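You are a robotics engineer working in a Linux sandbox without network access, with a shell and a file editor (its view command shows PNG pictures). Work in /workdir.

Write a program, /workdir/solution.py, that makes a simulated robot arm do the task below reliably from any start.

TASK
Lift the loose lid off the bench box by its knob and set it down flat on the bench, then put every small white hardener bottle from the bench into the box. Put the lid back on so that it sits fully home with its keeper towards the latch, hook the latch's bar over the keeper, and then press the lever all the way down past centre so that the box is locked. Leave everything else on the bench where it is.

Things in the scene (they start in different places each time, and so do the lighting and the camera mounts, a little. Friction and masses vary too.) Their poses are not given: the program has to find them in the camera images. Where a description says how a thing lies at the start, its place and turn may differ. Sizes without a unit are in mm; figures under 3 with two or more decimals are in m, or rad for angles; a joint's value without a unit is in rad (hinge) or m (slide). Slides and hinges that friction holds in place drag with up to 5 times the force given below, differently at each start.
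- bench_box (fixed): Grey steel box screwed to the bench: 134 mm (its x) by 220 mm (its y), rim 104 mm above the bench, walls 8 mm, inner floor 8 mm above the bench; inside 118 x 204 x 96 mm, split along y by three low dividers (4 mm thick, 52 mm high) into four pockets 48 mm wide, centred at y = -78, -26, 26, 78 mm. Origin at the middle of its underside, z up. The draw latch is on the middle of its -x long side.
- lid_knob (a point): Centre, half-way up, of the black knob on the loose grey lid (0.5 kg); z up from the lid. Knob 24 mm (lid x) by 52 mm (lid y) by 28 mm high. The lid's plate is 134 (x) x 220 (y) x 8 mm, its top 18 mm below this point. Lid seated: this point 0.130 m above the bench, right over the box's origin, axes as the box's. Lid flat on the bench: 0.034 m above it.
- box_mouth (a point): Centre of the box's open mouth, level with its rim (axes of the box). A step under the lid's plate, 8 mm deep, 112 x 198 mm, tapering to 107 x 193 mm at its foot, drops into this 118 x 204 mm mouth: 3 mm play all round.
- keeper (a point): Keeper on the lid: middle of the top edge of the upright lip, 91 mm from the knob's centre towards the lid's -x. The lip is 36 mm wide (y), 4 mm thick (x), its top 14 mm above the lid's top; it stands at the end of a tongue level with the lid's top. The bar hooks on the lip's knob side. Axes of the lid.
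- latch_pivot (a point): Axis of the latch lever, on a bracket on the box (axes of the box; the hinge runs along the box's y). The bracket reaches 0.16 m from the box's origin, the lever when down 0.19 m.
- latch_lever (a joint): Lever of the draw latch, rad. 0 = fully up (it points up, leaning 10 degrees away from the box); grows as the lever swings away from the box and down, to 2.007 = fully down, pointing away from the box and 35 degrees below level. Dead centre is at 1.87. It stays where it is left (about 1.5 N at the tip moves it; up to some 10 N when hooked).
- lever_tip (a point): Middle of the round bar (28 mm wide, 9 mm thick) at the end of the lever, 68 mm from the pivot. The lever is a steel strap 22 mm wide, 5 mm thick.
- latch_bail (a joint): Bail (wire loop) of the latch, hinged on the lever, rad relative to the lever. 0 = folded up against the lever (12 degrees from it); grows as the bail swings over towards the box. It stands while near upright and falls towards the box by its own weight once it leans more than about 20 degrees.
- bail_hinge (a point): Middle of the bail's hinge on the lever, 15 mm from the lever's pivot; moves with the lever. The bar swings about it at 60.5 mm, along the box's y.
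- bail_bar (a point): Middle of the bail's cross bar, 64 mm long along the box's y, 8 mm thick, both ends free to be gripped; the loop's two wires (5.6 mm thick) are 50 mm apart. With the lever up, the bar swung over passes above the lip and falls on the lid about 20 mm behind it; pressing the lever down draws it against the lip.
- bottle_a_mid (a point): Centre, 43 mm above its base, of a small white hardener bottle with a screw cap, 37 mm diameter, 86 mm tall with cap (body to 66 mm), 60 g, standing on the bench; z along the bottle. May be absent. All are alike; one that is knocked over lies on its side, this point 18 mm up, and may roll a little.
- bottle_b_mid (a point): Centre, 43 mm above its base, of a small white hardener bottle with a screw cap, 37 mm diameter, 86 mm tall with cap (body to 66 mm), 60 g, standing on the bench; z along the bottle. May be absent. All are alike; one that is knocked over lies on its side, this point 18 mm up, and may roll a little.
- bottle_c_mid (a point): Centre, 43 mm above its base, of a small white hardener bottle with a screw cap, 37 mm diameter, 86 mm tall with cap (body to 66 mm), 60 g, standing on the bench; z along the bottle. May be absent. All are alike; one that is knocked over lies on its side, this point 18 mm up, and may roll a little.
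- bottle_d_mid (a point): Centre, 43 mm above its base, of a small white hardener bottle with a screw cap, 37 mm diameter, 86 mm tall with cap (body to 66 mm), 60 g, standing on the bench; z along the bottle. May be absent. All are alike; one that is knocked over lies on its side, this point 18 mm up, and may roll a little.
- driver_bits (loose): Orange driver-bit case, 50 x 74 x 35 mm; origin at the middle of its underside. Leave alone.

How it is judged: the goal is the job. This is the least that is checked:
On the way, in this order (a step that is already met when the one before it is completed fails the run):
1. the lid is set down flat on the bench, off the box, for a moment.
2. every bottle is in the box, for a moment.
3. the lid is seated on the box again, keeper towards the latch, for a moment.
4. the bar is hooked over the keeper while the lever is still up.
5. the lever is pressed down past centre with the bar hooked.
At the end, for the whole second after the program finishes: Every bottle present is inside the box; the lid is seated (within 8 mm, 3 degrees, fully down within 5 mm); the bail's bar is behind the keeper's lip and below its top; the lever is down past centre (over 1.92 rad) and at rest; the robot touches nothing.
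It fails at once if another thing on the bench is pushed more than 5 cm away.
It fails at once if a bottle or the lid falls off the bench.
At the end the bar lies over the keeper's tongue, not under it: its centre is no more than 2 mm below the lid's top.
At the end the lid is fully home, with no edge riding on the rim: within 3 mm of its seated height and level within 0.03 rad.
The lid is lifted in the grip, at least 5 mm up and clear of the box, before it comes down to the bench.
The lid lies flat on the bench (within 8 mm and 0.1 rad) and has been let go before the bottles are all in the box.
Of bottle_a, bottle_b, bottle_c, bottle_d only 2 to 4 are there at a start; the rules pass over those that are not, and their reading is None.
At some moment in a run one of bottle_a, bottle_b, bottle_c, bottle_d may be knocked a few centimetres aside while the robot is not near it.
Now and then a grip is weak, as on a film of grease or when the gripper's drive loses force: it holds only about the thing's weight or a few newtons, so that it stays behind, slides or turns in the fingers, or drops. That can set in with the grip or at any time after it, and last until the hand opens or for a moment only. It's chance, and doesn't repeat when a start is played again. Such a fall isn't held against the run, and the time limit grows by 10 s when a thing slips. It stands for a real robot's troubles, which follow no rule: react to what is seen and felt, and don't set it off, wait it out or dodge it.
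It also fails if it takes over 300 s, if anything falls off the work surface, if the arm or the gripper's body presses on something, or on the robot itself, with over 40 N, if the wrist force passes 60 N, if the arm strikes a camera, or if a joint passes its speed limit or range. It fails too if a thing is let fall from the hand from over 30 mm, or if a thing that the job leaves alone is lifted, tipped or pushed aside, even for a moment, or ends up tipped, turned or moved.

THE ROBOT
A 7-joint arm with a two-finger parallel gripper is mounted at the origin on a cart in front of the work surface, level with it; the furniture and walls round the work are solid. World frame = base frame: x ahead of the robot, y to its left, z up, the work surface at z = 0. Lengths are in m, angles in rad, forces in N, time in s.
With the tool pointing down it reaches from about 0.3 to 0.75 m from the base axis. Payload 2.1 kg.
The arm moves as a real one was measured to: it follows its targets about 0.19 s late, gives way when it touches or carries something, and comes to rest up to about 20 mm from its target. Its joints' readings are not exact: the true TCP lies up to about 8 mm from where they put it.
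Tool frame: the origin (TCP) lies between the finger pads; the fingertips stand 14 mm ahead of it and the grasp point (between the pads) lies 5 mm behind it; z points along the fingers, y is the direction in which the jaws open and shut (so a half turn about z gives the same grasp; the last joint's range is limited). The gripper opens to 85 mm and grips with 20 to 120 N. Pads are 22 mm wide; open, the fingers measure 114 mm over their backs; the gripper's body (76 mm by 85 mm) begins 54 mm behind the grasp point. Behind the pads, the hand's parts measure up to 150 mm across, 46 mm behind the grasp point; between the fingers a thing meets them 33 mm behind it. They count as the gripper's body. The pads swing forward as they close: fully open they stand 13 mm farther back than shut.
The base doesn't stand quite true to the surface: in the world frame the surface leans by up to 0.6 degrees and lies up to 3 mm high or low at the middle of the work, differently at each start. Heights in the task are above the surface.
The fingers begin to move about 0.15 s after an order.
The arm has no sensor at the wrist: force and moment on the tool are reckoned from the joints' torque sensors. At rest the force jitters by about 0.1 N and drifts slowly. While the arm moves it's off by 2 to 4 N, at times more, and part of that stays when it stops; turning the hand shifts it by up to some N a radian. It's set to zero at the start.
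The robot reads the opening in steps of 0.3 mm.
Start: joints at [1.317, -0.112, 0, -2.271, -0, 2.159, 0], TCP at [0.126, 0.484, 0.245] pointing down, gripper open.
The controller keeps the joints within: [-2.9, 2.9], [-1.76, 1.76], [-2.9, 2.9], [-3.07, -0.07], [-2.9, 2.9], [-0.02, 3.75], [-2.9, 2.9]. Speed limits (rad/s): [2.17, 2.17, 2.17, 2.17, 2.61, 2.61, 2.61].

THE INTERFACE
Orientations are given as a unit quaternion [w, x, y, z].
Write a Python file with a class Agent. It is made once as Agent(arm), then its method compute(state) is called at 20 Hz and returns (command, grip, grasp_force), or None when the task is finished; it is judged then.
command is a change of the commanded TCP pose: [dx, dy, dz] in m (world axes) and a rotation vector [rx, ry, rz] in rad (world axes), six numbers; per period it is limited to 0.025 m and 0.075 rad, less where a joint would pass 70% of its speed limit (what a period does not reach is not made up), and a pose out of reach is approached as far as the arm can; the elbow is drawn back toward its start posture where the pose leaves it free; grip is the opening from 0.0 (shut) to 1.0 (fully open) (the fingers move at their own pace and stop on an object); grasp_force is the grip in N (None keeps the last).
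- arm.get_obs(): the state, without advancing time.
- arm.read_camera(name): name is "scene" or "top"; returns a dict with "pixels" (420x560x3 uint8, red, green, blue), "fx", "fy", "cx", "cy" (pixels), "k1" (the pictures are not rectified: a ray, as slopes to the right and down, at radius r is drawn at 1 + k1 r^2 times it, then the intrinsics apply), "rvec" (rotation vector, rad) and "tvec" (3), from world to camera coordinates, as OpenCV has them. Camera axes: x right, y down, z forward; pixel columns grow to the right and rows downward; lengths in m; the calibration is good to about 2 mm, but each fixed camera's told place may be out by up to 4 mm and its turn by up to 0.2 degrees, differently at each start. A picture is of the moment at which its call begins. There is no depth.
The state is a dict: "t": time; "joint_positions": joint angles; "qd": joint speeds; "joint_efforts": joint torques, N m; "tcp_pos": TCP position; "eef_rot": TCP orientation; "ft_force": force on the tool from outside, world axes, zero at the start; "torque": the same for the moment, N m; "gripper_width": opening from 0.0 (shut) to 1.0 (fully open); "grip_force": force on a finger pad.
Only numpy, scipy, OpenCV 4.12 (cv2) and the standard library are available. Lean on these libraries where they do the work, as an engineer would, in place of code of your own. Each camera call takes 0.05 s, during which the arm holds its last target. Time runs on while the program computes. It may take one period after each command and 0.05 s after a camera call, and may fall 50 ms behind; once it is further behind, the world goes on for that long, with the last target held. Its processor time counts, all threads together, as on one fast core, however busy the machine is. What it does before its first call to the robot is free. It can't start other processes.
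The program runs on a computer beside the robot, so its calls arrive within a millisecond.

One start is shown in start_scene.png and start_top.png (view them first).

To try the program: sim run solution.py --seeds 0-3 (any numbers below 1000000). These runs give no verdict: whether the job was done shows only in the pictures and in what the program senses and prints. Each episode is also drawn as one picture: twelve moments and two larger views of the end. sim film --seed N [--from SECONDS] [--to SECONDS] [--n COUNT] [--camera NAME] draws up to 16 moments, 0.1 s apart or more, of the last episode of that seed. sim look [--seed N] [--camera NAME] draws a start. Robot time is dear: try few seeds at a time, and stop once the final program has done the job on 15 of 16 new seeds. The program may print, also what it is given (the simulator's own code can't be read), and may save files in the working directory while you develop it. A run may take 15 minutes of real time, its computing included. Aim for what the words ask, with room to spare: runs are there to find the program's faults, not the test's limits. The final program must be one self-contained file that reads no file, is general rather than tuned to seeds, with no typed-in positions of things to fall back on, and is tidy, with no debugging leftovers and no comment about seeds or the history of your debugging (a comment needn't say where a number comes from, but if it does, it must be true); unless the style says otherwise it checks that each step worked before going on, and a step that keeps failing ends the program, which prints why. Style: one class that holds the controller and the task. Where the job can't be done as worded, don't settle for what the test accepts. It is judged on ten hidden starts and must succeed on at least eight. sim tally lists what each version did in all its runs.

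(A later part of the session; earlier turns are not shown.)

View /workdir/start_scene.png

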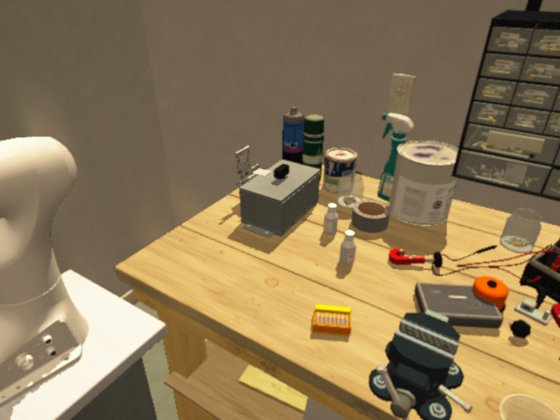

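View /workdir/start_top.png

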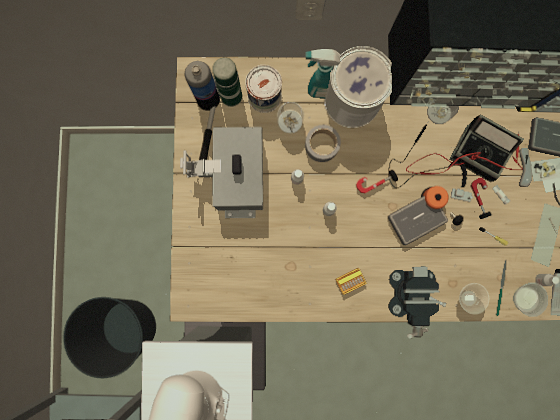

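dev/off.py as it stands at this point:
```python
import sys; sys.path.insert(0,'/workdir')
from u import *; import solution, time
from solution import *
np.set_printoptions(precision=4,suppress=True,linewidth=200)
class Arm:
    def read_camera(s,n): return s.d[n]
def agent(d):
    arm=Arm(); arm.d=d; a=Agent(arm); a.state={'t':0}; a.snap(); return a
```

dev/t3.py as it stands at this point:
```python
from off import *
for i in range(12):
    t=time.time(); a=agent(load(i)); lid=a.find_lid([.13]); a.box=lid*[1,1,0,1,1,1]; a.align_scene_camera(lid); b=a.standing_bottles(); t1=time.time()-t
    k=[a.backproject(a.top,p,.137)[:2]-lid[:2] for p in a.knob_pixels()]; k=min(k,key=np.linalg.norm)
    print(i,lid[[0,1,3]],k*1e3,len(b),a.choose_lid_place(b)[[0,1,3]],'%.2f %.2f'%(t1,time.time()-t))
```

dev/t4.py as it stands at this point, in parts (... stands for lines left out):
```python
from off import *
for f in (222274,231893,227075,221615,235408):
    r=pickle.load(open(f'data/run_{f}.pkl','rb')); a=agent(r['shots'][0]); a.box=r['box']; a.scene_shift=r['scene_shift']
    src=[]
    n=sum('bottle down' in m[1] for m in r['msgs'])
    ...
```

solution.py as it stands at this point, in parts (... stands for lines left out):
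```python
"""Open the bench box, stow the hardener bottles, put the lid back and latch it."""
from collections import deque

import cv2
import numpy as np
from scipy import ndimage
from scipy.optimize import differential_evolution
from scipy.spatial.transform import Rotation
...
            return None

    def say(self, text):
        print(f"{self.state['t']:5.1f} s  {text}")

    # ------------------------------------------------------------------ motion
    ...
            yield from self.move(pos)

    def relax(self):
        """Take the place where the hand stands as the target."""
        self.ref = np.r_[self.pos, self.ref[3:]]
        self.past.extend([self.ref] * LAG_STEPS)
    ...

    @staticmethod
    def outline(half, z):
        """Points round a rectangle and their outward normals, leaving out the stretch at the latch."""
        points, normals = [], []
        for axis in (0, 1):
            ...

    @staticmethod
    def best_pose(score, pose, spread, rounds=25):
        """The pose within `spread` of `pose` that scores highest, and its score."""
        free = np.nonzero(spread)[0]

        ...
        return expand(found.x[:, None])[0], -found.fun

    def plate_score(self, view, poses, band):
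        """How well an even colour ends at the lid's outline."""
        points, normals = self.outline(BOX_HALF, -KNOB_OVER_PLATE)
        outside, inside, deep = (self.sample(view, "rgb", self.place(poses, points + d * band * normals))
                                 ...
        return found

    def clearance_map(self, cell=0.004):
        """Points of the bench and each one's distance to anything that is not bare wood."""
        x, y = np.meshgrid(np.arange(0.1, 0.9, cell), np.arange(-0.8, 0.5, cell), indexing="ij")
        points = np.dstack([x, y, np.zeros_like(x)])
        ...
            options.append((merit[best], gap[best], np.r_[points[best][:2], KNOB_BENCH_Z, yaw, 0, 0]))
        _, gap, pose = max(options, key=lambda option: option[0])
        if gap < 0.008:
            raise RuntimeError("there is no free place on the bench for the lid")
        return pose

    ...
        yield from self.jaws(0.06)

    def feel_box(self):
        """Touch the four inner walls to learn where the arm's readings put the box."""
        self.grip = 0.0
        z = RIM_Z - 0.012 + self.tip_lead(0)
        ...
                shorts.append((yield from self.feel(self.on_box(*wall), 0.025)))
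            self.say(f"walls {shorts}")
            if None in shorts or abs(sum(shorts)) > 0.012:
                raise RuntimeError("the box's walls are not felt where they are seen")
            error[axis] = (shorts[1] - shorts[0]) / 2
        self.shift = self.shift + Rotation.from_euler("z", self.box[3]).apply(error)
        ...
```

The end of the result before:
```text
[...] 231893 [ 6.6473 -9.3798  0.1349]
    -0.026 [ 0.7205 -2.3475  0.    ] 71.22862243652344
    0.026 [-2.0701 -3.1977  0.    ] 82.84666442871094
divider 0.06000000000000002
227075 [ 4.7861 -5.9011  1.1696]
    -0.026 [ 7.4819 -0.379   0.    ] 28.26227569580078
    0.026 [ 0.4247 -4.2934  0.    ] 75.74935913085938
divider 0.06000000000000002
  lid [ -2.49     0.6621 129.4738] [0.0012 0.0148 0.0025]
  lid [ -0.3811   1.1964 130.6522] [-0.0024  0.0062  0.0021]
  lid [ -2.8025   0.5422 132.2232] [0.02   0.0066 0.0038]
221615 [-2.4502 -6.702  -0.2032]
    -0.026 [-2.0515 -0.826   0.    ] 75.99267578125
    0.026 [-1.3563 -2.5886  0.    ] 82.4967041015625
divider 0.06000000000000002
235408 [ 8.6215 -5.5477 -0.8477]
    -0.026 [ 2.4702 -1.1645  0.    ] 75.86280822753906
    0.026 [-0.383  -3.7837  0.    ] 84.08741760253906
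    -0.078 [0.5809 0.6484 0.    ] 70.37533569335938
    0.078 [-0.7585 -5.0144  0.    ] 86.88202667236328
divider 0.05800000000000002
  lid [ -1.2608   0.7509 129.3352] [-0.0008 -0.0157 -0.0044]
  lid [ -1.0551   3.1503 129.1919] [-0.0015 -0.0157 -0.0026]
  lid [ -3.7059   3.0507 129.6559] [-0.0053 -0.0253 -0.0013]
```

```bash
cd /workdir; cp solution.py dev/v1.py; cat > solution.py <<'E'
"""Open the bench box, stow the hardener bottles, put the lid back and latch it.

Things are located in the top camera's frame; the scene camera is aligned to it on the lid, and the
arm's readings are aligned to it by touching the lid and the box's walls. A pose is the array
(x, y, z, yaw, tilt about x, tilt about y). Motions are generators that yield one command a period.
"""
from collections import deque
from itertools import product

import cv2
import numpy as np
from scipy import ndimage
from scipy.optimize import differential_evolution
from scipy.spatial import cKDTree
from scipy.spatial.transform import Rotation

# Arm and hand
DT = 0.05
LAG_STEPS = 5
SERVO_P, SERVO_I = 0.3, 0.13
BIAS_LIMIT = np.repeat([0.03, 0.08], 3)
STROKE = 0.085
REACH = (0.27, 0.78)
TRAVEL_Z = 0.245
LOOK_POSE = np.array([0.36, 0.23, 0.26, 0.0, 0.0, 0.0])  # clear of both cameras' view of the bench
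UP = np.array([0.0, 0.0, 1.0])

# Box, lid and latch, in their own axes
BOX_HALF = np.array([0.067, 0.110])
MOUTH_HALF = np.array([0.059, 0.102])
RIM_Z, DIVIDER_Z, FLOOR_Z = 0.104, 0.060, 0.008
POCKETS_Y = np.array([-0.078, -0.026, 0.026, 0.078])
KNOB_SEATED_Z, KNOB_BENCH_Z = 0.130, 0.034
KNOB_OVER_PLATE, KNOB_HALF_HEIGHT = 0.018, 0.014
LID_SHAPE = np.array([[-0.067, -0.11], [0.067, -0.11], [0.067, 0.11], [-0.067, 0.11],
                      [-0.067, 0.018], [-0.093, 0.018], [-0.093, -0.018], [-0.067, -0.018]])
LATCH_PIVOT = np.array([-0.1255, 0.0, 0.091])
LATCH_TOP_Z = 0.175

# Bottles
BOTTLE_HEIGHT, BOTTLE_RADIUS, CAP_RADIUS = 0.086, 0.0185, 0.0105
CAP_GRIP_Z = 0.083
CAP_OPENING, BODY_OPENING = 0.045, 0.054


class Agent:
    def __init__(self, arm):
        self.arm = arm
        self.task = self.run()
        self.ref = None                     # pose the hand is being led along
        self.shift = np.zeros(3)            # arm's readings minus the top camera's frame
        self.scene_shift = np.zeros(2)      # correction of the scene camera, pixels
        self.bias, self.error = np.zeros(6), np.zeros(6)
        self.forces = deque(maxlen=6)
        self.grip, self.grip_force = 1.0, 60.0
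        self.wood = None

    def compute(self, state):
        self.state = state
        self.rot = Rotation.from_quat(state["eef_rot"], scalar_first=True)
        self.forces.append(np.asarray(state["ft_force"]))
        if self.ref is None:
            axis = self.rot.apply([1, 0, 0])
            self.ref = np.r_[self.pos, np.arctan2(axis[1], axis[0]), 0, 0]
            self.past = deque([self.ref] * LAG_STEPS, maxlen=LAG_STEPS)
            self.sent_pos, self.sent_rot = self.pos, self.rot
        try:
            return next(self.task), self.grip, self.grip_force
        except StopIteration:
            return None
        except RuntimeError as why:
            self.say(f"stopping: {why}")
            return None

    def say(self, text):
        print(f"{self.state['t']:5.1f} s  {text}")

    # -------------------------------------------------------------------- task
    def run(self):
        self.survey()
        yield from self.park_lid()
        yield from self.feel_box()
        yield from self.stow_bottles()
        yield from self.seat_lid()
        yield from self.hook_bar()
        yield from self.lock_lever()
        self.say("done: the box is locked")

    def survey(self):
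        self.snap()
        lid = self.find_seated_lid()
        self.box = lid * [1, 1, 0, 1, 1, 1]
        self.align_scene_camera(lid)
        bottles = self.standing_bottles()
        if not bottles:
            raise RuntimeError("no bottle is to be seen on the bench")
        self.bottle_count = len(bottles)
        self.note_background(bottles)
        self.bar_contrast = self.standing_bar_contrast()
        self.lid, self.lid_place = lid, self.choose_lid_place(bottles)
        self.say(f"box at {self.box[:2].round(3)}, {len(bottles)} bottles")

    def park_lid(self):
        for _ in range(5):
            yield from self.carry_lid(self.lid_place)
            yield from self.look()
            self.lid = self.find_lid()
            if self.lid_is_at(self.lid_place, 0.025, 0.3):
                self.box = self.fit_rim()
                self.empty_box = self.top["light"]
                self.say("the lid is on the bench")
                return
            self.say("the lid is not at its place on the bench")
        raise RuntimeError("the lid could not be set down on the bench")

    def stow_bottles(self):
        for _ in range(self.bottle_count + 8):
            yield from self.look()
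            standing, stowed = self.standing_bottles(), self.standing_bottles(in_box=True)
            strays, lying = self.fallen_bottles(standing + stowed)
            inside = [self.pocket_of(bottle) for bottle in stowed + lying]
            self.say(f"bottles: {len(inside)} in the box, {len(standing)} standing, {len(strays)} fallen")
            askew = [stray for stray in strays if stray[2] > DIVIDER_Z]
            free = [y for y in POCKETS_Y if y not in inside]
            if standing and free and not askew:
                bottle = min(standing, key=lambda b: np.linalg.norm(b - self.box[:3]))
                pocket = min(free, key=lambda y: abs(y - self.in_box_frame(bottle)[1]))
                others = [b for b in standing + stowed if b is not bottle]
                yield from self.stow(bottle, pocket, self.obstacles(others))
            elif askew or (strays and len(inside) < self.bottle_count):
                yield from self.recover((askew or strays)[0], self.obstacles(standing + stowed))
            elif len(inside) >= self.bottle_count:
                return
        raise RuntimeError("not every bottle could be found and put in the box")

    def seat_lid(self):
        seat = self.box + KNOB_SEATED_Z * np.eye(6)[2]
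        self.lid = self.find_lid()
        for _ in range(5):
            if self.standing_bar_contrast() < 0.4 * self.bar_contrast:
                raise RuntimeError("the bail has fallen into the lid's way")
            yield from self.carry_lid(seat)
            yield from self.look()
            self.lid = self.find_lid()
            if self.lid_is_at(seat, 0.007, 0.05) and (yield from self.lid_is_home()):
                self.say("the lid is seated")
                return
            self.say("the lid is not seated")
        raise RuntimeError("the lid could not be seated")

    def hook_bar(self):
        self.unhooked = self.top["rgb"]
        for _ in range(3):
            yield from self.swing_bail()
            yield from self.look()
            if self.bar_lies_on_keeper():
                self.say("the bar is over the keeper")
                return
            self.say("the bar is not over the keeper")
        raise RuntimeError("the bar could not be hooked over the keeper")

    def lock_lever(self):
        for _ in range(3):
            yield from self.tip_lever()
            if (yield from self.press_lever()):
                break
            self.say("the lever did not reach its stop")
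        else:
            yield from self.rise()
            raise RuntimeError("the lever could not be pressed past centre")
        yield from self.look()
        if not self.bar_lies_on_keeper():
            raise RuntimeError("the bar has come off the keeper")

    # --------------------------------------------------------------------- lid
    def lid_is_at(self, goal, distance, angle):
        off = self.lid - goal
        return (np.linalg.norm(off[:2]) < distance and abs(off[2]) < 0.005
                and abs(self.wrap(off[3])) < angle and np.linalg.norm(off[4:]) < 0.06)

    def grasp_knob(self, yaw, square_up):
        """Feel for the plate with open fingers, then close on the knob just above it."""
        lid, self.grip = self.lid, 1.0
        normal = self.body_rot(lid).apply(UP)
        plate = lid[:3] + normal * (self.tip_lead(STROKE) - KNOB_OVER_PLATE)
        first_yaw = self.quarter_turn(yaw, lid) if square_up else yaw
        yield from self.travel(np.r_[plate + 0.05 * normal, first_yaw, lid[4:]])
        yield from self.settle(0.003)
        short = yield from self.feel(plate, 0.02, force=5)
        if short is None or short > 0.02:
            return False
        if not self.shift.any():  # the first touch is on the seated lid, whose height is known
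            self.shift = short * UP
            self.relax()
            short = 0.0
        yield from self.move(plate + (short + 0.016) * normal)
        yield from self.settle(0.0015)
        if square_up:
            yield from self.square_up(yaw, STROKE)
        yield from self.jaws(0, 100)
        self.relax()
        return 0.018 < self.width < 0.03

    def carry_lid(self, goal):
        lid = self.lid
        turn = self.wrap(goal[3] - lid[3])
        yaw = self.wrist_yaw(lid[3] + np.pi / 2 + turn / 2, lid, goal) - turn / 2
        height = KNOB_SEATED_Z + 0.036
        if (yield from self.grasp_knob(yaw, square_up=lid[2] < 0.04)) and (yield from self.lift(height)):
            if self.ref[4:].any():
                yield from self.move(np.r_[self.ref[:4], 0, 0], until=self.empty_handed)
            # Near the box the lid keeps to the box's long axis, which clears the latch.
            away = self.in_box_frame(max(lid[:3], goal[:3], key=lambda p: np.linalg.norm((p - self.box[:3])[:2])))
            gate_yaw = yaw + turn / 2 + self.wrap(self.box[3] - lid[3] - turn / 2)
            gate = np.r_[self.on_box(0, np.clip(away[1], -0.19, 0.19), height), gate_yaw, 0, 0]
            yield from self.move(np.r_[goal[:2], height, yaw + turn, 0, 0], via=gate, speed=0.2, until=self.empty_handed)
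            yield from self.move(np.r_[goal[:2], height - 0.01], until=self.empty_handed)
            yield from self.settle(0.001 if goal[2] > RIM_Z else 0.004)
            short = yield from self.set_down(goal[:3] - 0.001 * UP, force=11)
            if short is not None and short > 0.004:  # let a lid that has turned in the fingers come level
                self.grip_force = 20
                yield from self.wait(0.4, servo=False)
                yield from self.set_down(goal[:3] - 0.001 * UP, force=9)
        yield from self.release(0.06)

    def lid_is_home(self):
        """Press on the knob: an edge riding on the rim would raise it by 4 mm or more."""
        self.grip = 0.0
        top = np.r_[self.lid[:2], KNOB_SEATED_Z + KNOB_HALF_HEIGHT + self.tip_lead(0)]
        yield from self.travel(np.r_[top + 0.025 * UP, self.box_yaw(), 0, 0])
        yield from self.settle(0.003)
        short = yield from self.feel(top, 0.008, force=8)
        self.say(f"knob height off by {1000 * (short or 0):.1f} mm")
        return short is not None and short < 0.0025

    def feel_box(self):
        """Touch the four inner walls to learn where the arm's readings put the box."""
        self.grip = 0.0
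        z = RIM_Z - 0.012 + self.tip_lead(0)
        yield from self.travel(np.r_[self.on_box(0, 0, z), self.box_yaw(), 0, 0])
        for axis, finger_half in ((0, 0.012), (1, 0.011)):
            way = np.eye(3)[axis]
            offsets = []
            for side, margin in ((1, 0.022), (-1, 0.01)):
                wall = way * (side * (MOUTH_HALF[axis] - finger_half) + sum(offsets)) + z * UP
                yield from self.move(self.on_box(*(wall - side * margin * way)))
                yield from self.wait(0.3)
                short = yield from self.feel(self.on_box(*wall), margin)
                if short is None or (offsets and abs(short) > 0.006):
                    raise RuntimeError("the box's walls are not felt where they are seen")
                offsets.append(sum(offsets) - side * short)
            self.shift = self.shift + self.body_rot(self.box).apply(way * np.mean(offsets))
            self.relax()
        yield from self.move(self.on_box(0, -0.07, z + 0.005))

    # ----------------------------------------------------------------- bottles
    def stow(self, bottle, pocket, obstacles):
        yaw = self.box_yaw()
        grasp = bottle + CAP_GRIP_Z * UP
        turns = np.radians(np.arange(-90, 90, 15))
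        gaps = self.hand_gap(np.array([np.r_[grasp, yaw + t, 0, 0] for t in turns]), CAP_OPENING, obstacles)
        roomy = gaps.min() > 0.006
        first_yaw = (self.quarter_turn(yaw, bottle) if roomy
                     else yaw + turns[np.argmax(np.minimum(gaps, 0.012) - 0.001 * np.abs(turns))])
        self.grip = CAP_OPENING / STROKE
        yield from self.travel(np.r_[grasp + 0.04 * UP, first_yaw, 0, 0])
        yield from self.settle(0.002)
        if not (yield from self.move(grasp, speed=0.05, guard=True)):
            return
        yield from self.settle(0.0015)
        if roomy:
            yield from self.square_up(yaw, CAP_OPENING)
        yield from self.jaws(0, 40)
        start = self.in_box_frame(bottle)
        height = CAP_GRIP_Z + 0.025 + (LATCH_TOP_Z if start[0] < -BOX_HALF[0] else RIM_Z)
        if (yield from self.lift(height)):
            # Coming in along the pocket keeps the bottle off the dividers should it slip.
            lane = np.r_[self.on_box(np.clip(start[0], 0, 0.12), pocket, height), yaw, 0, 0]
            yield from self.move(np.r_[self.on_box(0, pocket, height), yaw, 0, 0], via=lane, until=self.empty_handed)
            if not (yield from self.insert(pocket)):
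                self.say("the bottle does not go into its pocket; putting it back")
                yield from self.rise(height)
                yield from self.move(np.r_[grasp[:2], height, yaw if roomy else first_yaw, 0, 0])
                yield from self.set_down(grasp)
        yield from self.release(CAP_OPENING)

    def insert(self, pocket):
        """Lower the held bottle into a pocket; False if it keeps landing on an edge."""
        z = CAP_GRIP_Z + RIM_Z + 0.012
        for aside in (0.0, 0.004, -0.004):
            yield from self.move(self.on_box(0, pocket + aside, z), until=self.empty_handed)
            yield from self.settle(0.0015)
            short = yield from self.set_down(self.on_box(0, pocket + aside, FLOOR_Z + CAP_GRIP_Z))
            if short is None or short < 0.025:
                return True
            z = self.pos[2] + 0.015
        return False

    def recover(self, stray, obstacles):
        """Take a fallen bottle (pose of its middle, yaw towards its cap) to a free place and stand it up."""
        on_bench = stray[2] < DIVIDER_Z
        axis = np.array([np.cos(stray[3]), np.sin(stray[3]), 0])
        yaw = self.wrist_yaw(stray[3], stray)
        options = list(product((-0.008, -0.025, 0.008), (0, 0.18, -0.18, 0.35, -0.35)))
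        poses = np.array([np.r_[stray[:3] + along * axis, yaw, lean * axis[:2]] for along, lean in options])
        gaps = self.hand_gap(poses, BODY_OPENING, obstacles)
        best = np.argmax(np.minimum(gaps, 0.01) - 0.0002 * np.arange(len(options)))
        if on_bench and gaps[best] < 0.001:
            yield from self.roll_clear(stray, obstacles)
            return
        spot = self.choose_standing_place(stray, obstacles)
        spot[3] = self.wrist_yaw(spot[3], spot)
        grasp, self.grip = poses[best], BODY_OPENING / STROKE
        yield from self.travel(np.r_[grasp[:3] + 0.05 * self.body_rot(grasp).apply(UP), grasp[3:]])
        yield from self.settle(0.002)
        yield from self.feel(grasp[:3], 0.0, force=5)
        yield from self.jaws(0, 60)
        height = 0.05 + (LATCH_TOP_Z if self.in_box_frame(stray[:3])[0] < -BOX_HALF[0] else RIM_Z + 0.01)
        lying = False
        if (yield from self.lift(height)):
            axis = Rotation.from_euler("z", spot[3] - yaw).apply(axis)
            rest = spot[:3] + options[best][0] * axis
            yield from self.move(np.r_[rest[:2], height, spot[3:]], until=self.empty_handed)
            short = yield from self.set_down(rest)
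            lying = on_bench and short is not None and short < 0.008
        if lying:
            yield from self.stand_up(np.r_[spot[:2], self.pos[2]], axis)
        else:
            yield from self.release(BODY_OPENING)

    def stand_up(self, middle, axis):
        """Grip a lying bottle with the hand leaning 45 degrees one way, and lean it 45 degrees the other."""
        lean, yaw = np.pi / 4 * np.cross(UP, axis)[:2], self.ref[3]
        yield from self.jaws(0.062)
        yield from self.move(middle + 0.008 * UP)
        yield from self.move(np.r_[middle + 0.008 * UP, yaw, lean], turn_speed=0.5)
        yield from self.move(middle + 0.002 * UP, guard=True)
        yield from self.settle(0.0015)
        yield from self.jaws(0, 60)
        if (yield from self.lift(0.075)):
            yield from self.move(np.r_[self.ref[:4], -lean], turn_speed=0.6, until=self.empty_handed)
            yield from self.settle(0.0015)
            yield from self.set_down(np.r_[middle[:2], BOTTLE_HEIGHT / 2])
        yield from self.release(0.07)

    def roll_clear(self, stray, obstacles):
        """Roll a lying bottle out from beside something with the shut fingertips."""
        self.say("no room to grip the fallen bottle; rolling it clear")
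        axis = np.array([np.cos(stray[3]), np.sin(stray[3]), 0])
        touch = stray[:3] - 0.012 * axis + (BOTTLE_RADIUS + self.tip_lead(0)) * UP
        ways = np.array([1, -1])[:, None] * np.cross(UP, axis)
        poses = np.array([np.r_[touch, self.wrist_yaw(stray[3] + np.pi / 2, stray), 0.2 * np.cross(UP, way)[:2]]
                          for way in ways])
        best = np.argmax(self.hand_gap(poses + np.pad(0.04 * ways, ((0, 0), (0, 3))), 0, obstacles))
        self.grip = 0.0
        yield from self.travel(np.r_[touch + 0.03 * self.body_rot(poses[best]).apply(UP), poses[best, 3:]])
        yield from self.settle(0.002)
        if (yield from self.feel(touch, 0.008, force=4)) is not None:
            yield from self.move(self.ref[:3] + 0.035 * ways[best] - 0.003 * UP, speed=0.03, free=UP)
            yield from self.wait(0.3, servo=False)

    # ------------------------------------------------------------------- latch
    def swing_bail(self):
        """With the fingers either side of the lever, push the bar's ends over and down behind the lip."""
        opening = 0.040
        self.grip, lead = opening / STROKE, self.tip_lead(opening)
        yield from self.travel(np.r_[self.on_box(-0.178, 0, 0.150 + lead), self.latch_yaw(), 0, 0])
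        yield from self.settle(0.0015)
        yield from self.move(self.on_box(-0.105, 0, 0.148 + lead), speed=0.04)
        yield from self.move(self.on_box(-0.078, 0, 0.131 + lead), speed=0.03)
        yield from self.wait(0.4)

    def tip_lever(self):
        """Push the lever outwards, the fingertips' edge following its strap, until it can be pressed from above."""
        self.grip, lead = 0.0, self.tip_lead(0)
        yaw = self.latch_yaw()
        yield from self.travel(np.r_[self.on_box(-0.108, 0, 0.142 + lead), yaw, 0, 0])
        yield from self.settle(0.002)
        for angle in np.radians(np.linspace(0, 72, 50)):
            edge = LATCH_PIVOT + 0.053 * np.array([-np.sin(angle), 0, np.cos(angle)])
            yield self.step(np.r_[self.on_box(*(edge + [0.013, 0, lead + 0.002])), yaw, 0, 0])
        yield from self.wait(0.4)
        yield from self.move(self.ref[:3] + 0.025 * UP)

    def press_lever(self):
        """Press the lever's end until it stops; True if that is at the height of its lower stop."""
        lead = self.tip_lead(0)
        yield from self.move(self.on_box(-0.184, 0, 0.135 + lead))
        yield from self.settle(0.002)
        short = yield from self.feel(self.on_box(-0.184, 0, 0.058 + lead), 0.015, force=26, speed=0.03)
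        self.say(f"lever stop off by {1000 * (short or 0):.1f} mm")
        return short is not None and short < 0.004

    # ---------------------------------------------------------------- gripping
    @property
    def width(self):
        return self.state["gripper_width"] * STROKE

    @staticmethod
    def tip_lead(opening):
        """How far the fingertips stand ahead of the TCP."""
        return 0.014 - 0.013 * (opening / STROKE) ** 2

    def empty_handed(self):
        return self.grip == 0 and self.width < 0.008

    def grip_is_weak(self):
        return self.empty_handed() or self.state["grip_force"] < 0.4 * self.grip_force

    def jaws(self, opening, force=None):
        self.grip, self.grip_force = opening / STROKE, force or self.grip_force
        widths = []
        while len(widths) < 40 and (len(widths) < 8 or np.ptp(widths[-3:]) > 0.0004):
            yield self.step(self.ref, servo=False)
            widths.append(self.width)

    def square_up(self, yaw, opening):
        """Centre the thing with a light squeeze across the coming grip, then turn the hand to `yaw`."""
        yield from self.jaws(0, 20)
        yield from self.jaws(opening)
        yield from self.move(np.r_[self.ref[:3], yaw, self.ref[4:]])
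        yield from self.settle(0.0015)

    def lift(self, z):
        """Lift what is held; if the grip gives on the way, put it back and return False."""
        start = self.ref[:3]
        if (yield from self.move(np.r_[start[:2], max(z, start[2] + 0.02)], until=self.grip_is_weak)):
            return True
        self.say("the grip does not hold")
        yield from self.wait(0.2)
        yield from self.set_down(start, force=8)
        return False

    def set_down(self, goal, force=5.0):
        """Lower what is held until it rests; returns as `feel` does, None too if it has been lost."""
        if self.pos[2] < goal[2] + 0.002:
            return self.pos[2] - goal[2]
        return (yield from self.feel(goal, 0.012, force, speed=0.07, until=self.empty_handed))

    def release(self, opening):
        if self.empty_handed():
            self.say("the hand is empty")
        yield from self.wait(0.15, servo=False)
        yield from self.jaws(opening)
        if self.ref[4:].any():
            yield from self.move(self.ref[:3] + 0.07 * self.body_rot(self.ref).apply(UP))

    # ------------------------------------------------------------------ motion
    @property
    def pos(self):
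        return np.asarray(self.state["tcp_pos"]) - self.shift

    def step(self, pose, servo=True, free=None):
        """The command for one period. A PI term removes the arm's sag and friction error, except along `free`."""
        if servo:
            due = self.past[0]
            error = due[:3] - self.pos
            if free is not None:
                error -= free * (error @ free)
            error = np.r_[error, (self.tool_rot(due) * self.rot.inv()).as_rotvec()]
            self.bias = np.clip(self.bias + SERVO_I * error + SERVO_P * (error - self.error), -BIAS_LIMIT, BIAS_LIMIT)
            self.error = error
        self.ref = np.array(pose, float)
        self.past.append(self.ref)
        move = self.ref[:3] + self.shift + self.bias[:3] - self.sent_pos
        turn = (Rotation.from_rotvec(self.bias[3:]) * self.tool_rot(self.ref) * self.sent_rot.inv()).as_rotvec()
        move *= min(1, 0.024 / (np.linalg.norm(move) + 1e-9))
        turn *= min(1, 0.074 / (np.linalg.norm(turn) + 1e-9))
        self.sent_pos = self.sent_pos + move
        self.sent_rot = Rotation.from_rotvec(turn) * self.sent_rot
        return np.r_[move, turn]

    def wait(self, seconds, servo=True):
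        for _ in range(round(seconds / DT)):
            yield self.step(self.ref, servo)

    def move(self, goal, via=None, speed=0.27, turn_speed=0.9, until=None, guard=False, free=None):
        """Move to a position or pose, bending towards `via`; False if cut short by `until` or a guarded contact."""
        start, goal = self.ref, np.r_[goal, self.ref[len(goal):]]
        a = np.linspace(0, 1, 40)[:, None]
        path = (start + a * (goal - start) if via is None
                else (1 - a) ** 3 * start + 3 * a * (1 - a) * via + a ** 3 * goal)
        lengths, turns = (np.linalg.norm(part, axis=1) for part in np.hsplit(np.diff(path, axis=0), 2))
        times = np.r_[0, np.cumsum(np.maximum(lengths / speed, turns / turn_speed) + 1e-9)]
        seconds = max(0.3, times[-1], 2.8 * np.sqrt(lengths.sum()))
        way, rest = (goal - start)[:3] / (lengths.sum() + 1e-9), np.mean(self.forces, axis=0)
        for s in np.linspace(0, 1, round(seconds / DT) + 1)[1:]:
            if until and until():
                return False
            if guard and self.resistance(rest, way) > 8:
                self.relax()
                return False
            time = times[-1] * s * s * (3 - 2 * s)
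            yield self.step([np.interp(time, times, column) for column in path.T], free=free)
        return True

    def settle(self, tolerance, seconds=1.8):
        calm = 0
        for _ in range(round(seconds / DT)):
            yield self.step(self.ref)
            turn = (self.tool_rot(self.ref) * self.rot.inv()).magnitude()
            calm = calm + 1 if np.linalg.norm(self.ref[:3] - self.pos) < tolerance and turn < 8 * tolerance else 0
            if calm >= 3:
                return

    def rise(self, z=TRAVEL_Z):
        if self.ref[2] < z:
            yield from self.move(np.r_[self.ref[:2], z])

    def travel(self, pose):
        """Up, across and down to a pose."""
        yield from self.rise()
        yield from self.move(np.r_[pose[:2], max(pose[2], TRAVEL_Z), pose[3:]])
        if pose[2] < TRAVEL_Z and not (yield from self.move(pose, guard=True)):
            self.say("something is in the hand's way")

    def relax(self):
        """Take the place where the hand stands as the target."""
        self.ref = np.r_[self.pos, self.ref[3:]]
        self.past.extend([self.ref] * LAG_STEPS)

    def resistance(self, rest, way):
        return (rest - (self.forces[-1] + self.forces[-2]) / 2) @ way

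    def feel(self, goal, beyond, force=6.0, speed=0.05, until=None):
        """Move to `goal` and up to `beyond` past it; return how far short of it contact was made, or None."""
        start, rest = self.ref, np.mean(self.forces, axis=0)
        length = np.linalg.norm(goal - start[:3])
        way = (goal - start[:3]) / length
        gone = pace = 0.0
        while (short := (goal - self.pos) @ way) > -beyond and gone < length + beyond + 0.06 and not (until and until()):
            if self.resistance(rest, way) > force:
                yield from self.wait(0.15, servo=False)
                self.relax()
                return (goal - self.pos) @ way
            pace = min(pace + 0.01, speed, max(0.02, 2 * (short - 0.01)))
            gone += pace * DT
            yield self.step(start + np.r_[way * gone, 0, 0, 0], free=way)
        self.relax()
        return None

    # ---------------------------------------------------------------- geometry
    @staticmethod
    def wrap(angle):
        return (angle + np.pi) % (2 * np.pi) - np.pi

    @staticmethod
    def body_rot(poses):
        poses = np.asarray(poses)
        return Rotation.from_rotvec(poses[..., [4, 5, 3]] * [1, 1, 0]) * Rotation.from_rotvec(poses[..., 3:4] * UP)

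    def tool_rot(self, pose):
        return self.body_rot(pose) * Rotation.from_rotvec([np.pi, 0, 0])

    def place(self, poses, points):
        """A body's points in the world, for one pose or several."""
        matrices = np.swapaxes(self.body_rot(poses).as_matrix(), -1, -2)
        return np.asarray(points) @ matrices + np.asarray(poses)[..., None, :3]

    def on_box(self, x, y, z):
        return self.place(self.box, [[x, y, z]])[0]

    def in_box_frame(self, points):
        return self.body_rot(self.box).inv().apply(points - self.box[:3])

    def pocket_of(self, point):
        return POCKETS_Y[np.argmin(np.abs(POCKETS_Y - self.in_box_frame(point)[1]))]

    def wrist_yaw(self, yaw, *places):
        """Of the two hand yaws that give the same grasp, the one that keeps the last joint nearer its middle."""
        bearing = np.mean([np.arctan2(place[1], place[0]) for place in places])
        return bearing + self.wrap(2 * (yaw - bearing)) / 2

    @staticmethod
    def quarter_turn(yaw, place):
        return yaw + np.copysign(np.pi / 2, np.arctan2(place[1], place[0]) - yaw)

    def box_yaw(self):
        """Hand yaw with the jaws along the box's x."""
        return self.wrist_yaw(self.box[3] + np.pi / 2, self.box)

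    def latch_yaw(self):
        """Hand yaw with the jaws along the box's y."""
        return self.wrist_yaw(self.box[3], self.box)

    @staticmethod
    def ring(radius, z, count=16):
        angle = np.arange(count) * 2 * np.pi / count
        return np.c_[radius * np.cos(angle), radius * np.sin(angle), np.full(count, z)]

    @staticmethod
    def outline(half, z, latch_gap=0.036):
        """Points round a rectangle and their outward normals, leaving out the stretch at the latch."""
        points, normals = [], []
        for axis, side in product((0, 1), (-1, 1)):
            for along in np.linspace(-1, 1, 20) * (half[1 - axis] - 0.004):
                if (axis, side) != (0, -1) or abs(along) >= latch_gap:
                    points.append(np.r_[np.roll([side * half[axis], along], axis), z])
                    normals.append(side * np.eye(3)[axis])
        return np.array(points), np.array(normals)

    def bottle_shape(self):
        return np.r_[self.ring(BOTTLE_RADIUS, 0), self.ring(BOTTLE_RADIUS, 0.06), self.ring(CAP_RADIUS, BOTTLE_HEIGHT)]

    # -------------------------------------------------------------- free space
    def bench_grid(self, cell=0.004):
        x, y = np.meshgrid(np.arange(0.1, 0.9, cell), np.arange(-0.8, 0.5, cell), indexing="ij")
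        return np.dstack([x, y, np.zeros_like(x)])

    def free_room(self, cell=0.004):
        """Points of the bench and each one's distance to anything that is not bare wood."""
        points = self.bench_grid(cell)
        taken = self.sample(self.top, "bare", points) < 0.5
        aside = self.sample(self.scene, "warmth", points)
        taken = ndimage.binary_opening(taken | (aside < np.median(aside[~taken]) - 0.2), np.ones((2, 2)))
        return points, (ndimage.distance_transform_edt(~taken) * cell).astype(np.float32)

    def choose_lid_place(self, bottles, cell=0.004):
        points, room = self.free_room(cell)
        for bottle in bottles:
            room = np.minimum(room, np.linalg.norm(points - bottle, axis=-1) - 0.08).astype(np.float32)
        radius = np.linalg.norm(points, axis=-1)
        local = self.in_box_frame(points.reshape(-1, 3)).reshape(points.shape)
        cost = (0.03 * np.linalg.norm(local, axis=-1) + 0.05 * np.maximum(0, -local[..., 0])
                + ((radius < 0.33) | (radius > 0.68)))
        options = []
        for turn in np.radians(np.arange(-105, 106, 15)):
            yaw = self.box[3] + turn
            corners = self.place([0, 0, 0, yaw, 0, 0], np.pad(LID_SHAPE, ((0, 0), (0, 1))))[:, 1::-1] / cell + 35
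            gap = cv2.erode(room, cv2.fillPoly(np.zeros((71, 71), np.uint8), [np.round(corners).astype(np.int32)], 1))
            merit = np.minimum(gap, 0.035) - cost - 0.003 * abs(turn)
            best = np.unravel_index(np.argmax(merit), merit.shape)
            options.append((merit[best], gap[best], np.r_[points[best][:2], KNOB_BENCH_Z, yaw, 0, 0]))
        _, gap, pose = max(options, key=lambda option: option[0])
        if gap < 0.008:
            raise RuntimeError("there is no free place on the bench for the lid")
        return pose

    def choose_standing_place(self, stray, obstacles):
        """Pose of the hand over bare bench where it can lean both ways, roughly across the arm's reach."""
        points, room = (grid[::4, ::4] for grid in self.free_room())
        radius = np.linalg.norm(points, axis=-1)
        usable = (room > 0.045) & (radius > 0.38) & (radius < 0.62)
        if not usable.any():
            raise RuntimeError("there is no free place on the bench to stand a bottle up")
        poses = np.array([np.r_[point[:2], BOTTLE_RADIUS, np.arctan2(point[1], point[0]) + np.pi / 2 + turn, 0, 0]
                          for point in points[usable] for turn in (-0.6, -0.3, 0, 0.3, 0.6)])
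        lean = np.pi / 4 * np.c_[np.zeros((len(poses), 4)), -np.sin(poses[:, 3]), np.cos(poses[:, 3])]
        gaps = np.minimum(*(self.hand_gap(poses + side * lean, 0.07, obstacles) for side in (1, -1)))
        merit = (np.minimum(gaps, 0.03) + 0.3 * np.minimum(np.repeat(room[usable], 5), 0.07)
                 - 0.02 * np.linalg.norm(poses[:, :2] - stray[:2], axis=1))
        return poses[np.argmax(merit)]

    def obstacles(self, bottles):
        """What the hand must keep clear of, as (height, search tree of footprint points)."""
        latch = np.array(list(product(np.arange(-0.165, -0.07, 0.005), np.arange(-0.035, 0.036, 0.005), [0])))
        walls = np.concatenate([self.outline(half, 0, 0)[0] for half in (BOX_HALF, MOUTH_HALF)])
        groups = self.clutter + [(RIM_Z, self.place(self.box, walls)), (LATCH_TOP_Z, self.place(self.box, latch)),
                                 (self.lid[2] - KNOB_OVER_PLATE, self.place(self.lid, walls)),
                                 (self.lid[2] + KNOB_HALF_HEIGHT, self.place(self.lid, self.ring(0.026, 0)))]
        groups += [(bottle[2] + BOTTLE_HEIGHT, bottle + self.ring(BOTTLE_RADIUS, 0)) for bottle in bottles]
        return [(height, cKDTree(points[:, :2])) for height, points in groups if len(points)]

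    def hand_gap(self, poses, opening, obstacles):
        """For each hand pose, the least distance from fingers, body and wrist to an obstacle."""
        tip, half = -self.tip_lead(opening), opening / 2
        sections = [(0.011, half + 0.012, tip), (0.011, half + 0.015, tip + 0.03), (0.02, half + 0.033, tip + 0.052),
                    (0.038, 0.043, 0.059), (0.038, 0.043, 0.1)]
        points = [(x * a, y * b, z) for x, y, z in sections for a, b in product(np.linspace(-1, 1, 5), np.linspace(-1, 1, 13))
                  if max(abs(a), abs(b)) == 1]
        points = self.place(poses, np.r_[points, self.ring(0.05, 0.15), self.ring(0.085, 0.21)])
        return np.min([np.hypot(tree.query(points[..., :2], distance_upper_bound=0.1)[0],
                                np.maximum(0, points[..., 2] - height)).min(-1)
                       for height, tree in obstacles], axis=0) - 0.003

    # ----------------------------------------------------------------- cameras
    def picture(self, name):
        view = dict(self.arm.read_camera(name))
        view["R"] = Rotation.from_rotvec(view["rvec"]).as_matrix()
        view["centre"] = np.array([view["cx"], view["cy"]]) + (self.scene_shift if name == "scene" else 0)
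        rgb = cv2.GaussianBlur(view["pixels"].astype(np.float32), (0, 0), 0.6)
        # The red-to-blue ratio tells wood from grey and white things, in light or shadow.
        view.update(rgb=rgb, light=rgb.mean(2) + 1, warmth=np.log((rgb[..., 0] + 8) / (rgb[..., 2] + 8)))
        return view

    def snap(self):
        self.top, self.scene = self.picture("top"), self.picture("scene")
        warmth = self.top["warmth"]
        if self.wood is None:
            wood = np.abs(warmth - np.percentile(warmth, 86)) < 0.06
            self.wood, self.wood_light = np.median(warmth[wood]), np.median(self.top["light"][wood])
        self.top["grey"] = np.float32(warmth < self.wood - 0.13)
        self.top["bare"] = np.float32((warmth > self.wood - 0.07) & (warmth < self.wood + 0.16))

    def look(self):
        yield from self.travel(LOOK_POSE)
        yield from self.wait(0.2)
        self.snap()

    @staticmethod
    def project(view, points):
        local = points @ view["R"].T + view["tvec"]
        slope = local[..., :2] / local[..., 2:]
        slope = slope * (1 + view["k1"] * (slope * slope).sum(-1, keepdims=True))
        return slope * [view["fx"], view["fy"]] + view["centre"]

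    def backproject(self, pixels, z):
        """Where the top camera's rays through `pixels` meet the height z."""
        view = self.top
        slopes = (np.asarray(pixels, float) - view["centre"]) / [view["fx"], view["fy"]]
        straight = cv2.undistortPoints(slopes.reshape(-1, 1, 2), np.eye(3), np.array([view["k1"], 0, 0, 0]))
        rays = np.insert(straight.reshape(slopes.shape), 2, 1, axis=-1) @ view["R"]
        eye = -view["R"].T @ view["tvec"]
        return eye + rays * ((z - eye[2]) / rays[..., 2])[..., None]

    def sample(self, view, layer, points):
        """Values of a layer (a name in the view, or a picture) at world points."""
        image = view[layer] if isinstance(layer, str) else layer
        pixels = self.project(view, points).astype(np.float32)
        values = cv2.remap(image, pixels.reshape(-1, pixels.shape[-2], 2), None, cv2.INTER_LINEAR,
                           borderMode=cv2.BORDER_REPLICATE)
        return values.reshape(pixels.shape[:-1] + image.shape[2:])

    def silhouette(self, bodies, margin):
        """Top-camera mask of convex bodies given by their points, grown by `margin` pixels."""
        mask = np.zeros(self.top["light"].shape, np.uint8)
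        for points in bodies:
            cv2.fillConvexPoly(mask, cv2.convexHull(np.round(self.project(self.top, points)).astype(np.int32)), 1)
        return cv2.dilate(mask, cv2.getStructuringElement(cv2.MORPH_ELLIPSE, (2 * margin + 1,) * 2)) > 0

    @staticmethod
    def best_pose(score, pose, spread, rounds=20):
        """The pose within `spread` of `pose` that scores highest, and its score."""
        free = np.nonzero(spread)[0]

        def expand(steps):
            poses = np.tile(np.asarray(pose, float), (steps.shape[1], 1))
            poses[:, free] += steps.T * np.asarray(spread)[free]
            return poses

        found = differential_evolution(lambda steps: -score(expand(steps)), [(-1, 1)] * len(free), maxiter=rounds,
                                       vectorized=True, updating="deferred", tol=0, polish=False, rng=0)
        return expand(found.x[:, None])[0], -found.fun

    # ------------------------------------------------------ seeing lid and box
    def plate_score(self, view, poses, band):
        """How well an even colour ends at the lid's outline."""
        points, normals = self.outline(BOX_HALF, -KNOB_OVER_PLATE)
        outside, inside, deep = (self.sample(view, "rgb", self.place(poses, points + d * band * normals))
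                                 for d in (1, -1, -2.5))
        return (np.tanh(np.linalg.norm(outside - deep, axis=-1) / 40)
                - np.tanh(np.linalg.norm(inside - deep, axis=-1) / 40)).mean(-1)

    def edge_score(self, view, poses, half=BOX_HALF, z=-KNOB_OVER_PLATE):
        """Colour step across a rectangle's outline: sharper than plate_score, but only near the right pose."""
        points, normals = self.outline(half, z)
        outside, inside = (self.sample(view, "rgb", self.place(poses, points + d * normals)) for d in (0.0012, -0.0012))
        return np.sqrt(np.linalg.norm(outside - inside, axis=-1)).mean(-1)

    def knob_pixels(self):
        """Dark blobs of the knob's size with even grey round them, likeliest first."""
        light = self.top["light"]
        dark = np.uint8(light < 0.6 * cv2.medianBlur(np.uint8(np.minimum(light, 255)), 31))
        dark = cv2.morphologyEx(dark, cv2.MORPH_OPEN, np.ones((5, 5), np.uint8))
        found = []
        for contour in cv2.findContours(dark, cv2.RETR_LIST, cv2.CHAIN_APPROX_NONE)[0]:
            pixel, size, _ = cv2.minAreaRect(contour)
            spot = self.backproject(pixel, KNOB_SEATED_Z)
            around = spot + self.ring(0.042, 0)
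            if (5 < min(size) < 22 and 11 < max(size) < 34 and REACH[0] - 0.04 < np.hypot(*spot[:2]) < REACH[1]
                    and self.sample(self.top, "grey", around).mean() > 0.8):
                lights = self.sample(self.top, "light", around)
                found.append((np.mean(np.abs(lights / np.median(lights) - 1)), pixel))
        return [pixel for _, pixel in sorted(found)[:3]]

    def fit_level_lid(self, pixel, z):
        pose = np.r_[self.backproject(pixel, z + 0.007)[:2], z, 0, 0, 0]
        pose, _ = self.best_pose(lambda p: self.plate_score(self.top, p, 0.005), pose, [0.006, 0.006, 0, 1.7, 0, 0], 15)
        pose, score = self.best_pose(lambda p: self.plate_score(self.top, p, 0.002), pose, [0.005, 0.005, 0, 0.06, 0, 0])
        pose, _ = self.best_pose(lambda p: self.edge_score(self.top, p), pose, [0.0035, 0.0035, 0, 0.02, 0, 0])
        return pose, score

    def fit_leaning_lid(self, pixel):
        """Full pose of a lid that has fallen anyhow, from both cameras."""
        ray = self.backproject(pixel, np.arange(0.025, 0.18, 0.003))
        knob = ray[np.argmin(self.sample(self.scene, "light", ray[:, None] + self.ring(0.008, 0)).mean(-1))]

        def score(band):
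            return lambda p: (self.plate_score(self.top, p, band) + self.plate_score(self.scene, p, band)) / 2

        fits = []
        for yaw in np.arange(4) * np.pi / 4:
            pose, _ = self.best_pose(score(0.007), np.r_[knob, yaw, 0, 0], [0.008, 0.008, 0.012, 0.5, 1, 1], 25)
            fits.append(self.best_pose(score(0.003), pose, [0.007, 0.007, 0.01, 0.08, 0.12, 0.12], 20))
        return max(fits, key=lambda fit: fit[1])

    def face_keeper(self, pose):
        """Turn a lid's pose by half a turn if the bright tongue is on its other side."""
        tongue = list(product((-0.055, -0.061, -0.075, -0.082), (-0.01, 0, 0.01), [-KNOB_OVER_PLATE]))
        poses = np.array([pose, pose + [0, 0, 0, np.pi, 0, 0]])
        pose = poses[np.argmax(self.sample(self.top, self.top["light"] * self.top["grey"], self.place(poses, tongue)).mean(-1))]
        pose[3] = self.wrap(pose[3])
        return pose

    def find_seated_lid(self):
        fits = [self.fit_level_lid(pixel, KNOB_SEATED_Z) for pixel in self.knob_pixels()]
        pose, score = max(fits, key=lambda fit: fit[1], default=(None, 0))
        if score < 0.28:
            raise RuntimeError("the box is not to be seen")
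        return self.face_keeper(pose)

    def find_lid(self):
        pixels = self.knob_pixels()
        for pixel, z in product(pixels, (KNOB_BENCH_Z, KNOB_SEATED_Z)):
            pose, score = self.fit_level_lid(pixel, z)
            if score > 0.3 and self.plate_score(self.scene, pose, 0.004) > 0.3:
                return self.face_keeper(pose)
        for pixel in pixels:
            pose, score = self.fit_leaning_lid(pixel)
            if score > 0.25:
                return self.face_keeper(pose)
        raise RuntimeError("the lid is not to be seen, or lies with its knob out of reach")

    def align_scene_camera(self, lid):
        seen, _ = self.best_pose(lambda p: self.plate_score(self.scene, p, 0.003), lid, [0.025, 0.025, 0, 0, 0, 0], 25)
        seen, _ = self.best_pose(lambda p: self.edge_score(self.scene, p), seen, [0.004, 0.004, 0, 0, 0, 0])
        self.scene_shift = self.project(self.scene, seen[:3]) - self.project(self.scene, lid[:3])
        self.scene["centre"] = self.scene["centre"] + self.scene_shift

    def fit_rim(self):
        return self.best_pose(lambda p: sum(self.edge_score(self.top, p, half, RIM_Z) for half in (BOX_HALF, MOUTH_HALF)),
                              self.box, [0.004, 0.004, 0, 0.025, 0, 0], 25)[0]

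    # ---------------------------------------------------------- seeing bottles
    def box_mask(self, margin):
        corners = list(product(BOX_HALF[0] * np.array([-1, 1]), BOX_HALF[1] * np.array([-1, 1]), (0, RIM_Z + 0.008)))
        return self.silhouette([self.place(self.box, corners)], margin)

    def note_background(self, bottles):
        """Remember which pixels show bench when the bottles are gone, and where the things to leave alone stand."""
        gone = self.silhouette([bottle + self.bottle_shape() for bottle in bottles], 3)
        bare = ndimage.binary_closing(self.top["bare"] > 0, np.ones((3, 3))) | gone
        self.bench_mask = ndimage.binary_erosion(bare)
        fittings = [self.place(self.box, list(product(*sides))) for sides in
                    (((-0.17, 0), (-0.035, 0.035), (0, LATCH_TOP_Z)), ((-0.045, 0.045), (-0.137, 0.137), (0,)))]
        points = self.bench_grid()
        taken = self.sample(self.top, np.float32(~(bare | self.box_mask(3) | self.silhouette(fittings, 3))), points) > 0.5
        taken = ndimage.binary_opening(taken, np.ones((2, 2)))
        low = self.sample(self.top, "warmth", points) > self.wood  # the orange and red things
        self.clutter = [(0.04, points[taken & low]), (0.12, points[taken & ~low])]

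    def standing_bottles(self, in_box=False):
        """Base points of the upright bottles: a bright round cap on darker, grey shoulders."""
        top, found = self.top, []
        floor = FLOOR_Z if in_box else 0.0
        blue = np.log(top["rgb"][..., 2] + 30)
        spot = cv2.GaussianBlur(blue, (0, 0), 2.2) - cv2.GaussianBlur(blue, (0, 0), 4.0)
        pixels = np.argwhere((spot == ndimage.maximum_filter(spot, 7)) & (spot > 0.04))[:, ::-1]
        bases = self.backproject(pixels, floor + BOTTLE_HEIGHT) - BOTTLE_HEIGHT * UP
        over_box = np.all(np.abs(self.in_box_frame(bases)[:, :2]) < BOX_HALF, axis=1)
        radius = np.linalg.norm(bases[:, :2], axis=1)
        other_grey = top["grey"] * ~self.box_mask(1)
        nudges = np.array(list(product(np.linspace(-0.004, 0.004, 17), np.linspace(-0.004, 0.004, 17), [0])))
        for base in bases[(over_box == in_box) & (radius > REACH[0]) & (radius < REACH[1])]:
            inner, outer = (self.sample(top, "light", (base + nudges)[:, None] + self.ring(r, BOTTLE_HEIGHT))
                            for r in (0.008, 0.013))
            base = base + nudges[np.argmax((inner - outer).mean(-1))]
            cap_points = base + np.r_[self.ring(0.006, BOTTLE_HEIGHT), self.ring(0.002, BOTTLE_HEIGHT)]
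            cap = self.sample(top, "light", cap_points)
            shoulder = self.sample(top, "light", base + self.ring(0.014, BOTTLE_HEIGHT)) / cap.mean()
            if not (cap.min() > 0.7 * self.wood_light and np.percentile(shoulder, 80) < 0.9 and np.median(shoulder) > 0.5
                    and self.sample(top, "grey", base + self.ring(0.013, 0.05)).mean() > 0.9):
                continue
            if in_box:
                upright = (cap.mean() > 1.1 * self.sample(top, self.empty_box, cap_points).mean()
                           and abs(self.in_box_frame(base)[1] - self.pocket_of(base)) < 0.009)
            else:
                side = self.sample(self.scene, "light", base + np.outer([0.02, 0.03, 0.04, 0.06], UP))
                upright = (self.sample(top, other_grey, base + self.ring(0.028, 0.04)).mean() < 0.33
                           and self.sample(self.scene, "light", base + self.ring(0.004, BOTTLE_HEIGHT)).mean() > 1.1 * side.min())
            if upright and all(np.linalg.norm(base - other) > 0.025 for other in found):
                found.append(base)
        return found

    def fallen_bottles(self, upright):
        """Poses of bottles lying on the bench or askew on the box, and points of those lying safely in a pocket."""
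        top = self.top
        brighter = self.box_mask(0) & (top["light"] > 1.13 * self.empty_box)
        lid = self.place(self.lid, [(x, y, z) for x, y in LID_SHAPE for z in (-KNOB_OVER_PLATE, -KNOB_BENCH_Z)])
        known = self.silhouette([lid] + [bottle + self.bottle_shape() for bottle in upright], 2)
        fresh = (top["grey"] > 0) & (self.bench_mask | brighter) & ~known
        labels, count = ndimage.label(ndimage.binary_closing(ndimage.binary_opening(fresh, np.ones((3, 3))), iterations=2))
        strays, lying = [], []
        for label in range(1, count + 1):
            pixels = np.argwhere(labels == label)[:, ::-1]
            if len(pixels) < 50:
                continue
            points = self.backproject(pixels, DIVIDER_Z + BOTTLE_RADIUS)
            middle = points.mean(0)
            axis = np.linalg.eigh(np.cov(points[:, :2].T))[1][:, 1]
            yaw = np.arctan2(axis[1], axis[0])
            if np.all(np.abs(self.in_box_frame(middle)[:2]) < BOX_HALF):
                low = self.backproject(pixels, FLOOR_Z + 2 * BOTTLE_RADIUS)
                across = np.abs(self.in_box_frame(low)[:, 1] - self.pocket_of(low.mean(0)))
                if np.percentile(across, 90) < 0.02:
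                    lying.append(low.mean(0))
                else:
                    strays.append(np.r_[middle, yaw, 0, 0])
            elif len(pixels) > 120 and REACH[0] < np.hypot(*middle[:2]) < REACH[1]:
                strays.append(self.fit_lying_bottle(np.float32(fresh), self.backproject(pixels.mean(0), BOTTLE_RADIUS)))
        return strays, lying

    def fit_lying_bottle(self, mask, near):
        along, across = np.array(list(product(np.arange(-0.05, 0.051, 0.004), np.arange(-0.026, 0.027, 0.004)))).T
        half_width = np.interp(along, [0.01, 0.023], [BOTTLE_RADIUS, CAP_RADIUS])
        weights = np.where((np.abs(along) < BOTTLE_HEIGHT / 2) & (np.abs(across) < half_width), 1.0, -1.0)
        points = np.c_[along, across, np.zeros_like(along)]
        fits = [self.best_pose(lambda p: self.sample(self.top, mask, self.place(p, points)) @ weights,
                               np.r_[near, yaw, 0, 0], [0.025, 0.025, 0, 1, 0, 0]) for yaw in np.arange(4) * np.pi / 2]
        return max(fits, key=lambda fit: fit[1])[0]

    # -------------------------------------------------------- seeing the latch
    def standing_bar_contrast(self):
        """Strength of the bright line that the bar makes while the bail stands, in both cameras."""
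        bars = np.array([[(x, y, z) for y in np.linspace(-0.028, 0.028, 15)]
                         for x, z in product(np.arange(-0.155, -0.105, 0.001), np.arange(0.156, 0.174, 0.001))])
        contrast = 0.0
        for view, aside in ((self.top, [0.007, 0, 0]), (self.scene, [0, 0, 0.009])):
            on, left, right = (self.sample(view, "light", self.place(self.box, bars + side * np.array(aside)))
                               for side in (0, 1, -1))
            contrast = contrast + np.percentile(np.log(2 * on / (left + right)), 25, axis=-1)
        return contrast.max()

    def bar_lies_on_keeper(self):
        """The bar has left its upright place, and both its ends have appeared beside the keeper's tongue."""
        ends = np.array([[[(x, side * y, 0.116) for y in np.linspace(0.022, 0.03, 5)] for side in (-1, 1)]
                         for x in np.arange(-0.087, -0.062, 0.001)])
        change = np.linalg.norm(self.top["rgb"] - self.unhooked, axis=-1)
        seen = self.sample(self.top, change, self.place(self.box, ends)).mean(-1).min(-1).max()
        self.say(f"bar {seen:.1f} {self.standing_bar_contrast() / self.bar_contrast:.2f}")
        return seen > 15 and self.standing_bar_contrast() < 0.6 * self.bar_contrast
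E
cat > dev/t3.py <<'E'
from off import *
for i in range(12):
    t=time.time(); arm=Arm(); arm.d=load(i); a=Agent(arm); a.state={'t':0}; a.say=lambda s:0; a.survey()
    print(i,a.bottle_count,a.in_box_frame(a.lid_place[:3]),a.lid_place[[0,1,3]],'bar %.2f'%a.bar_contrast,'%.2f'%(time.time()-t))
for f in (222274,231893,227075,221615,235408):
    r=pickle.load(open(f'data/run_{f}.pkl','rb')); arm=Arm(); arm.d=r['shots'][0]; a=Agent(arm); a.state={'t':0}; a.survey()
    for k,s in enumerate(r['shots'][1:],1):
        if k==len(r['shots'])-2: continue
        arm.d=s; a.snap(); t=time.time()
        a.lid=a.find_lid()
        if k==1: a.box=a.fit_rim(); a.empty_box=a.top['light']
        o='lid %s %.2f %.2f bar %.2f'%(a.lid,a.plate_score(a.top,a.lid,.002),a.plate_score(a.scene,a.lid,.004),a.standing_bar_contrast()/a.bar_contrast)
        if k<len(r['shots'])-4:
            st,sw=a.standing_bottles(),a.standing_bottles(True); o+=' st %d in %d %s'%(len(st),len(sw),a.fallen_bottles(st+sw))
            if k==len(r['shots'])-5: o+=str([(a.in_box_frame(b)[:2]-[0,a.pocket_of(b)])*1e3 for b in sw])
        if k==len(r['shots'])-4: a.unhooked=a.top['rgb']
        if k>=len(r['shots'])-4: a.bar_lies_on_keeper()
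        print('  ',k,o,'%.2f'%(time.time()-t))
E
python3 dev/t3.py
```

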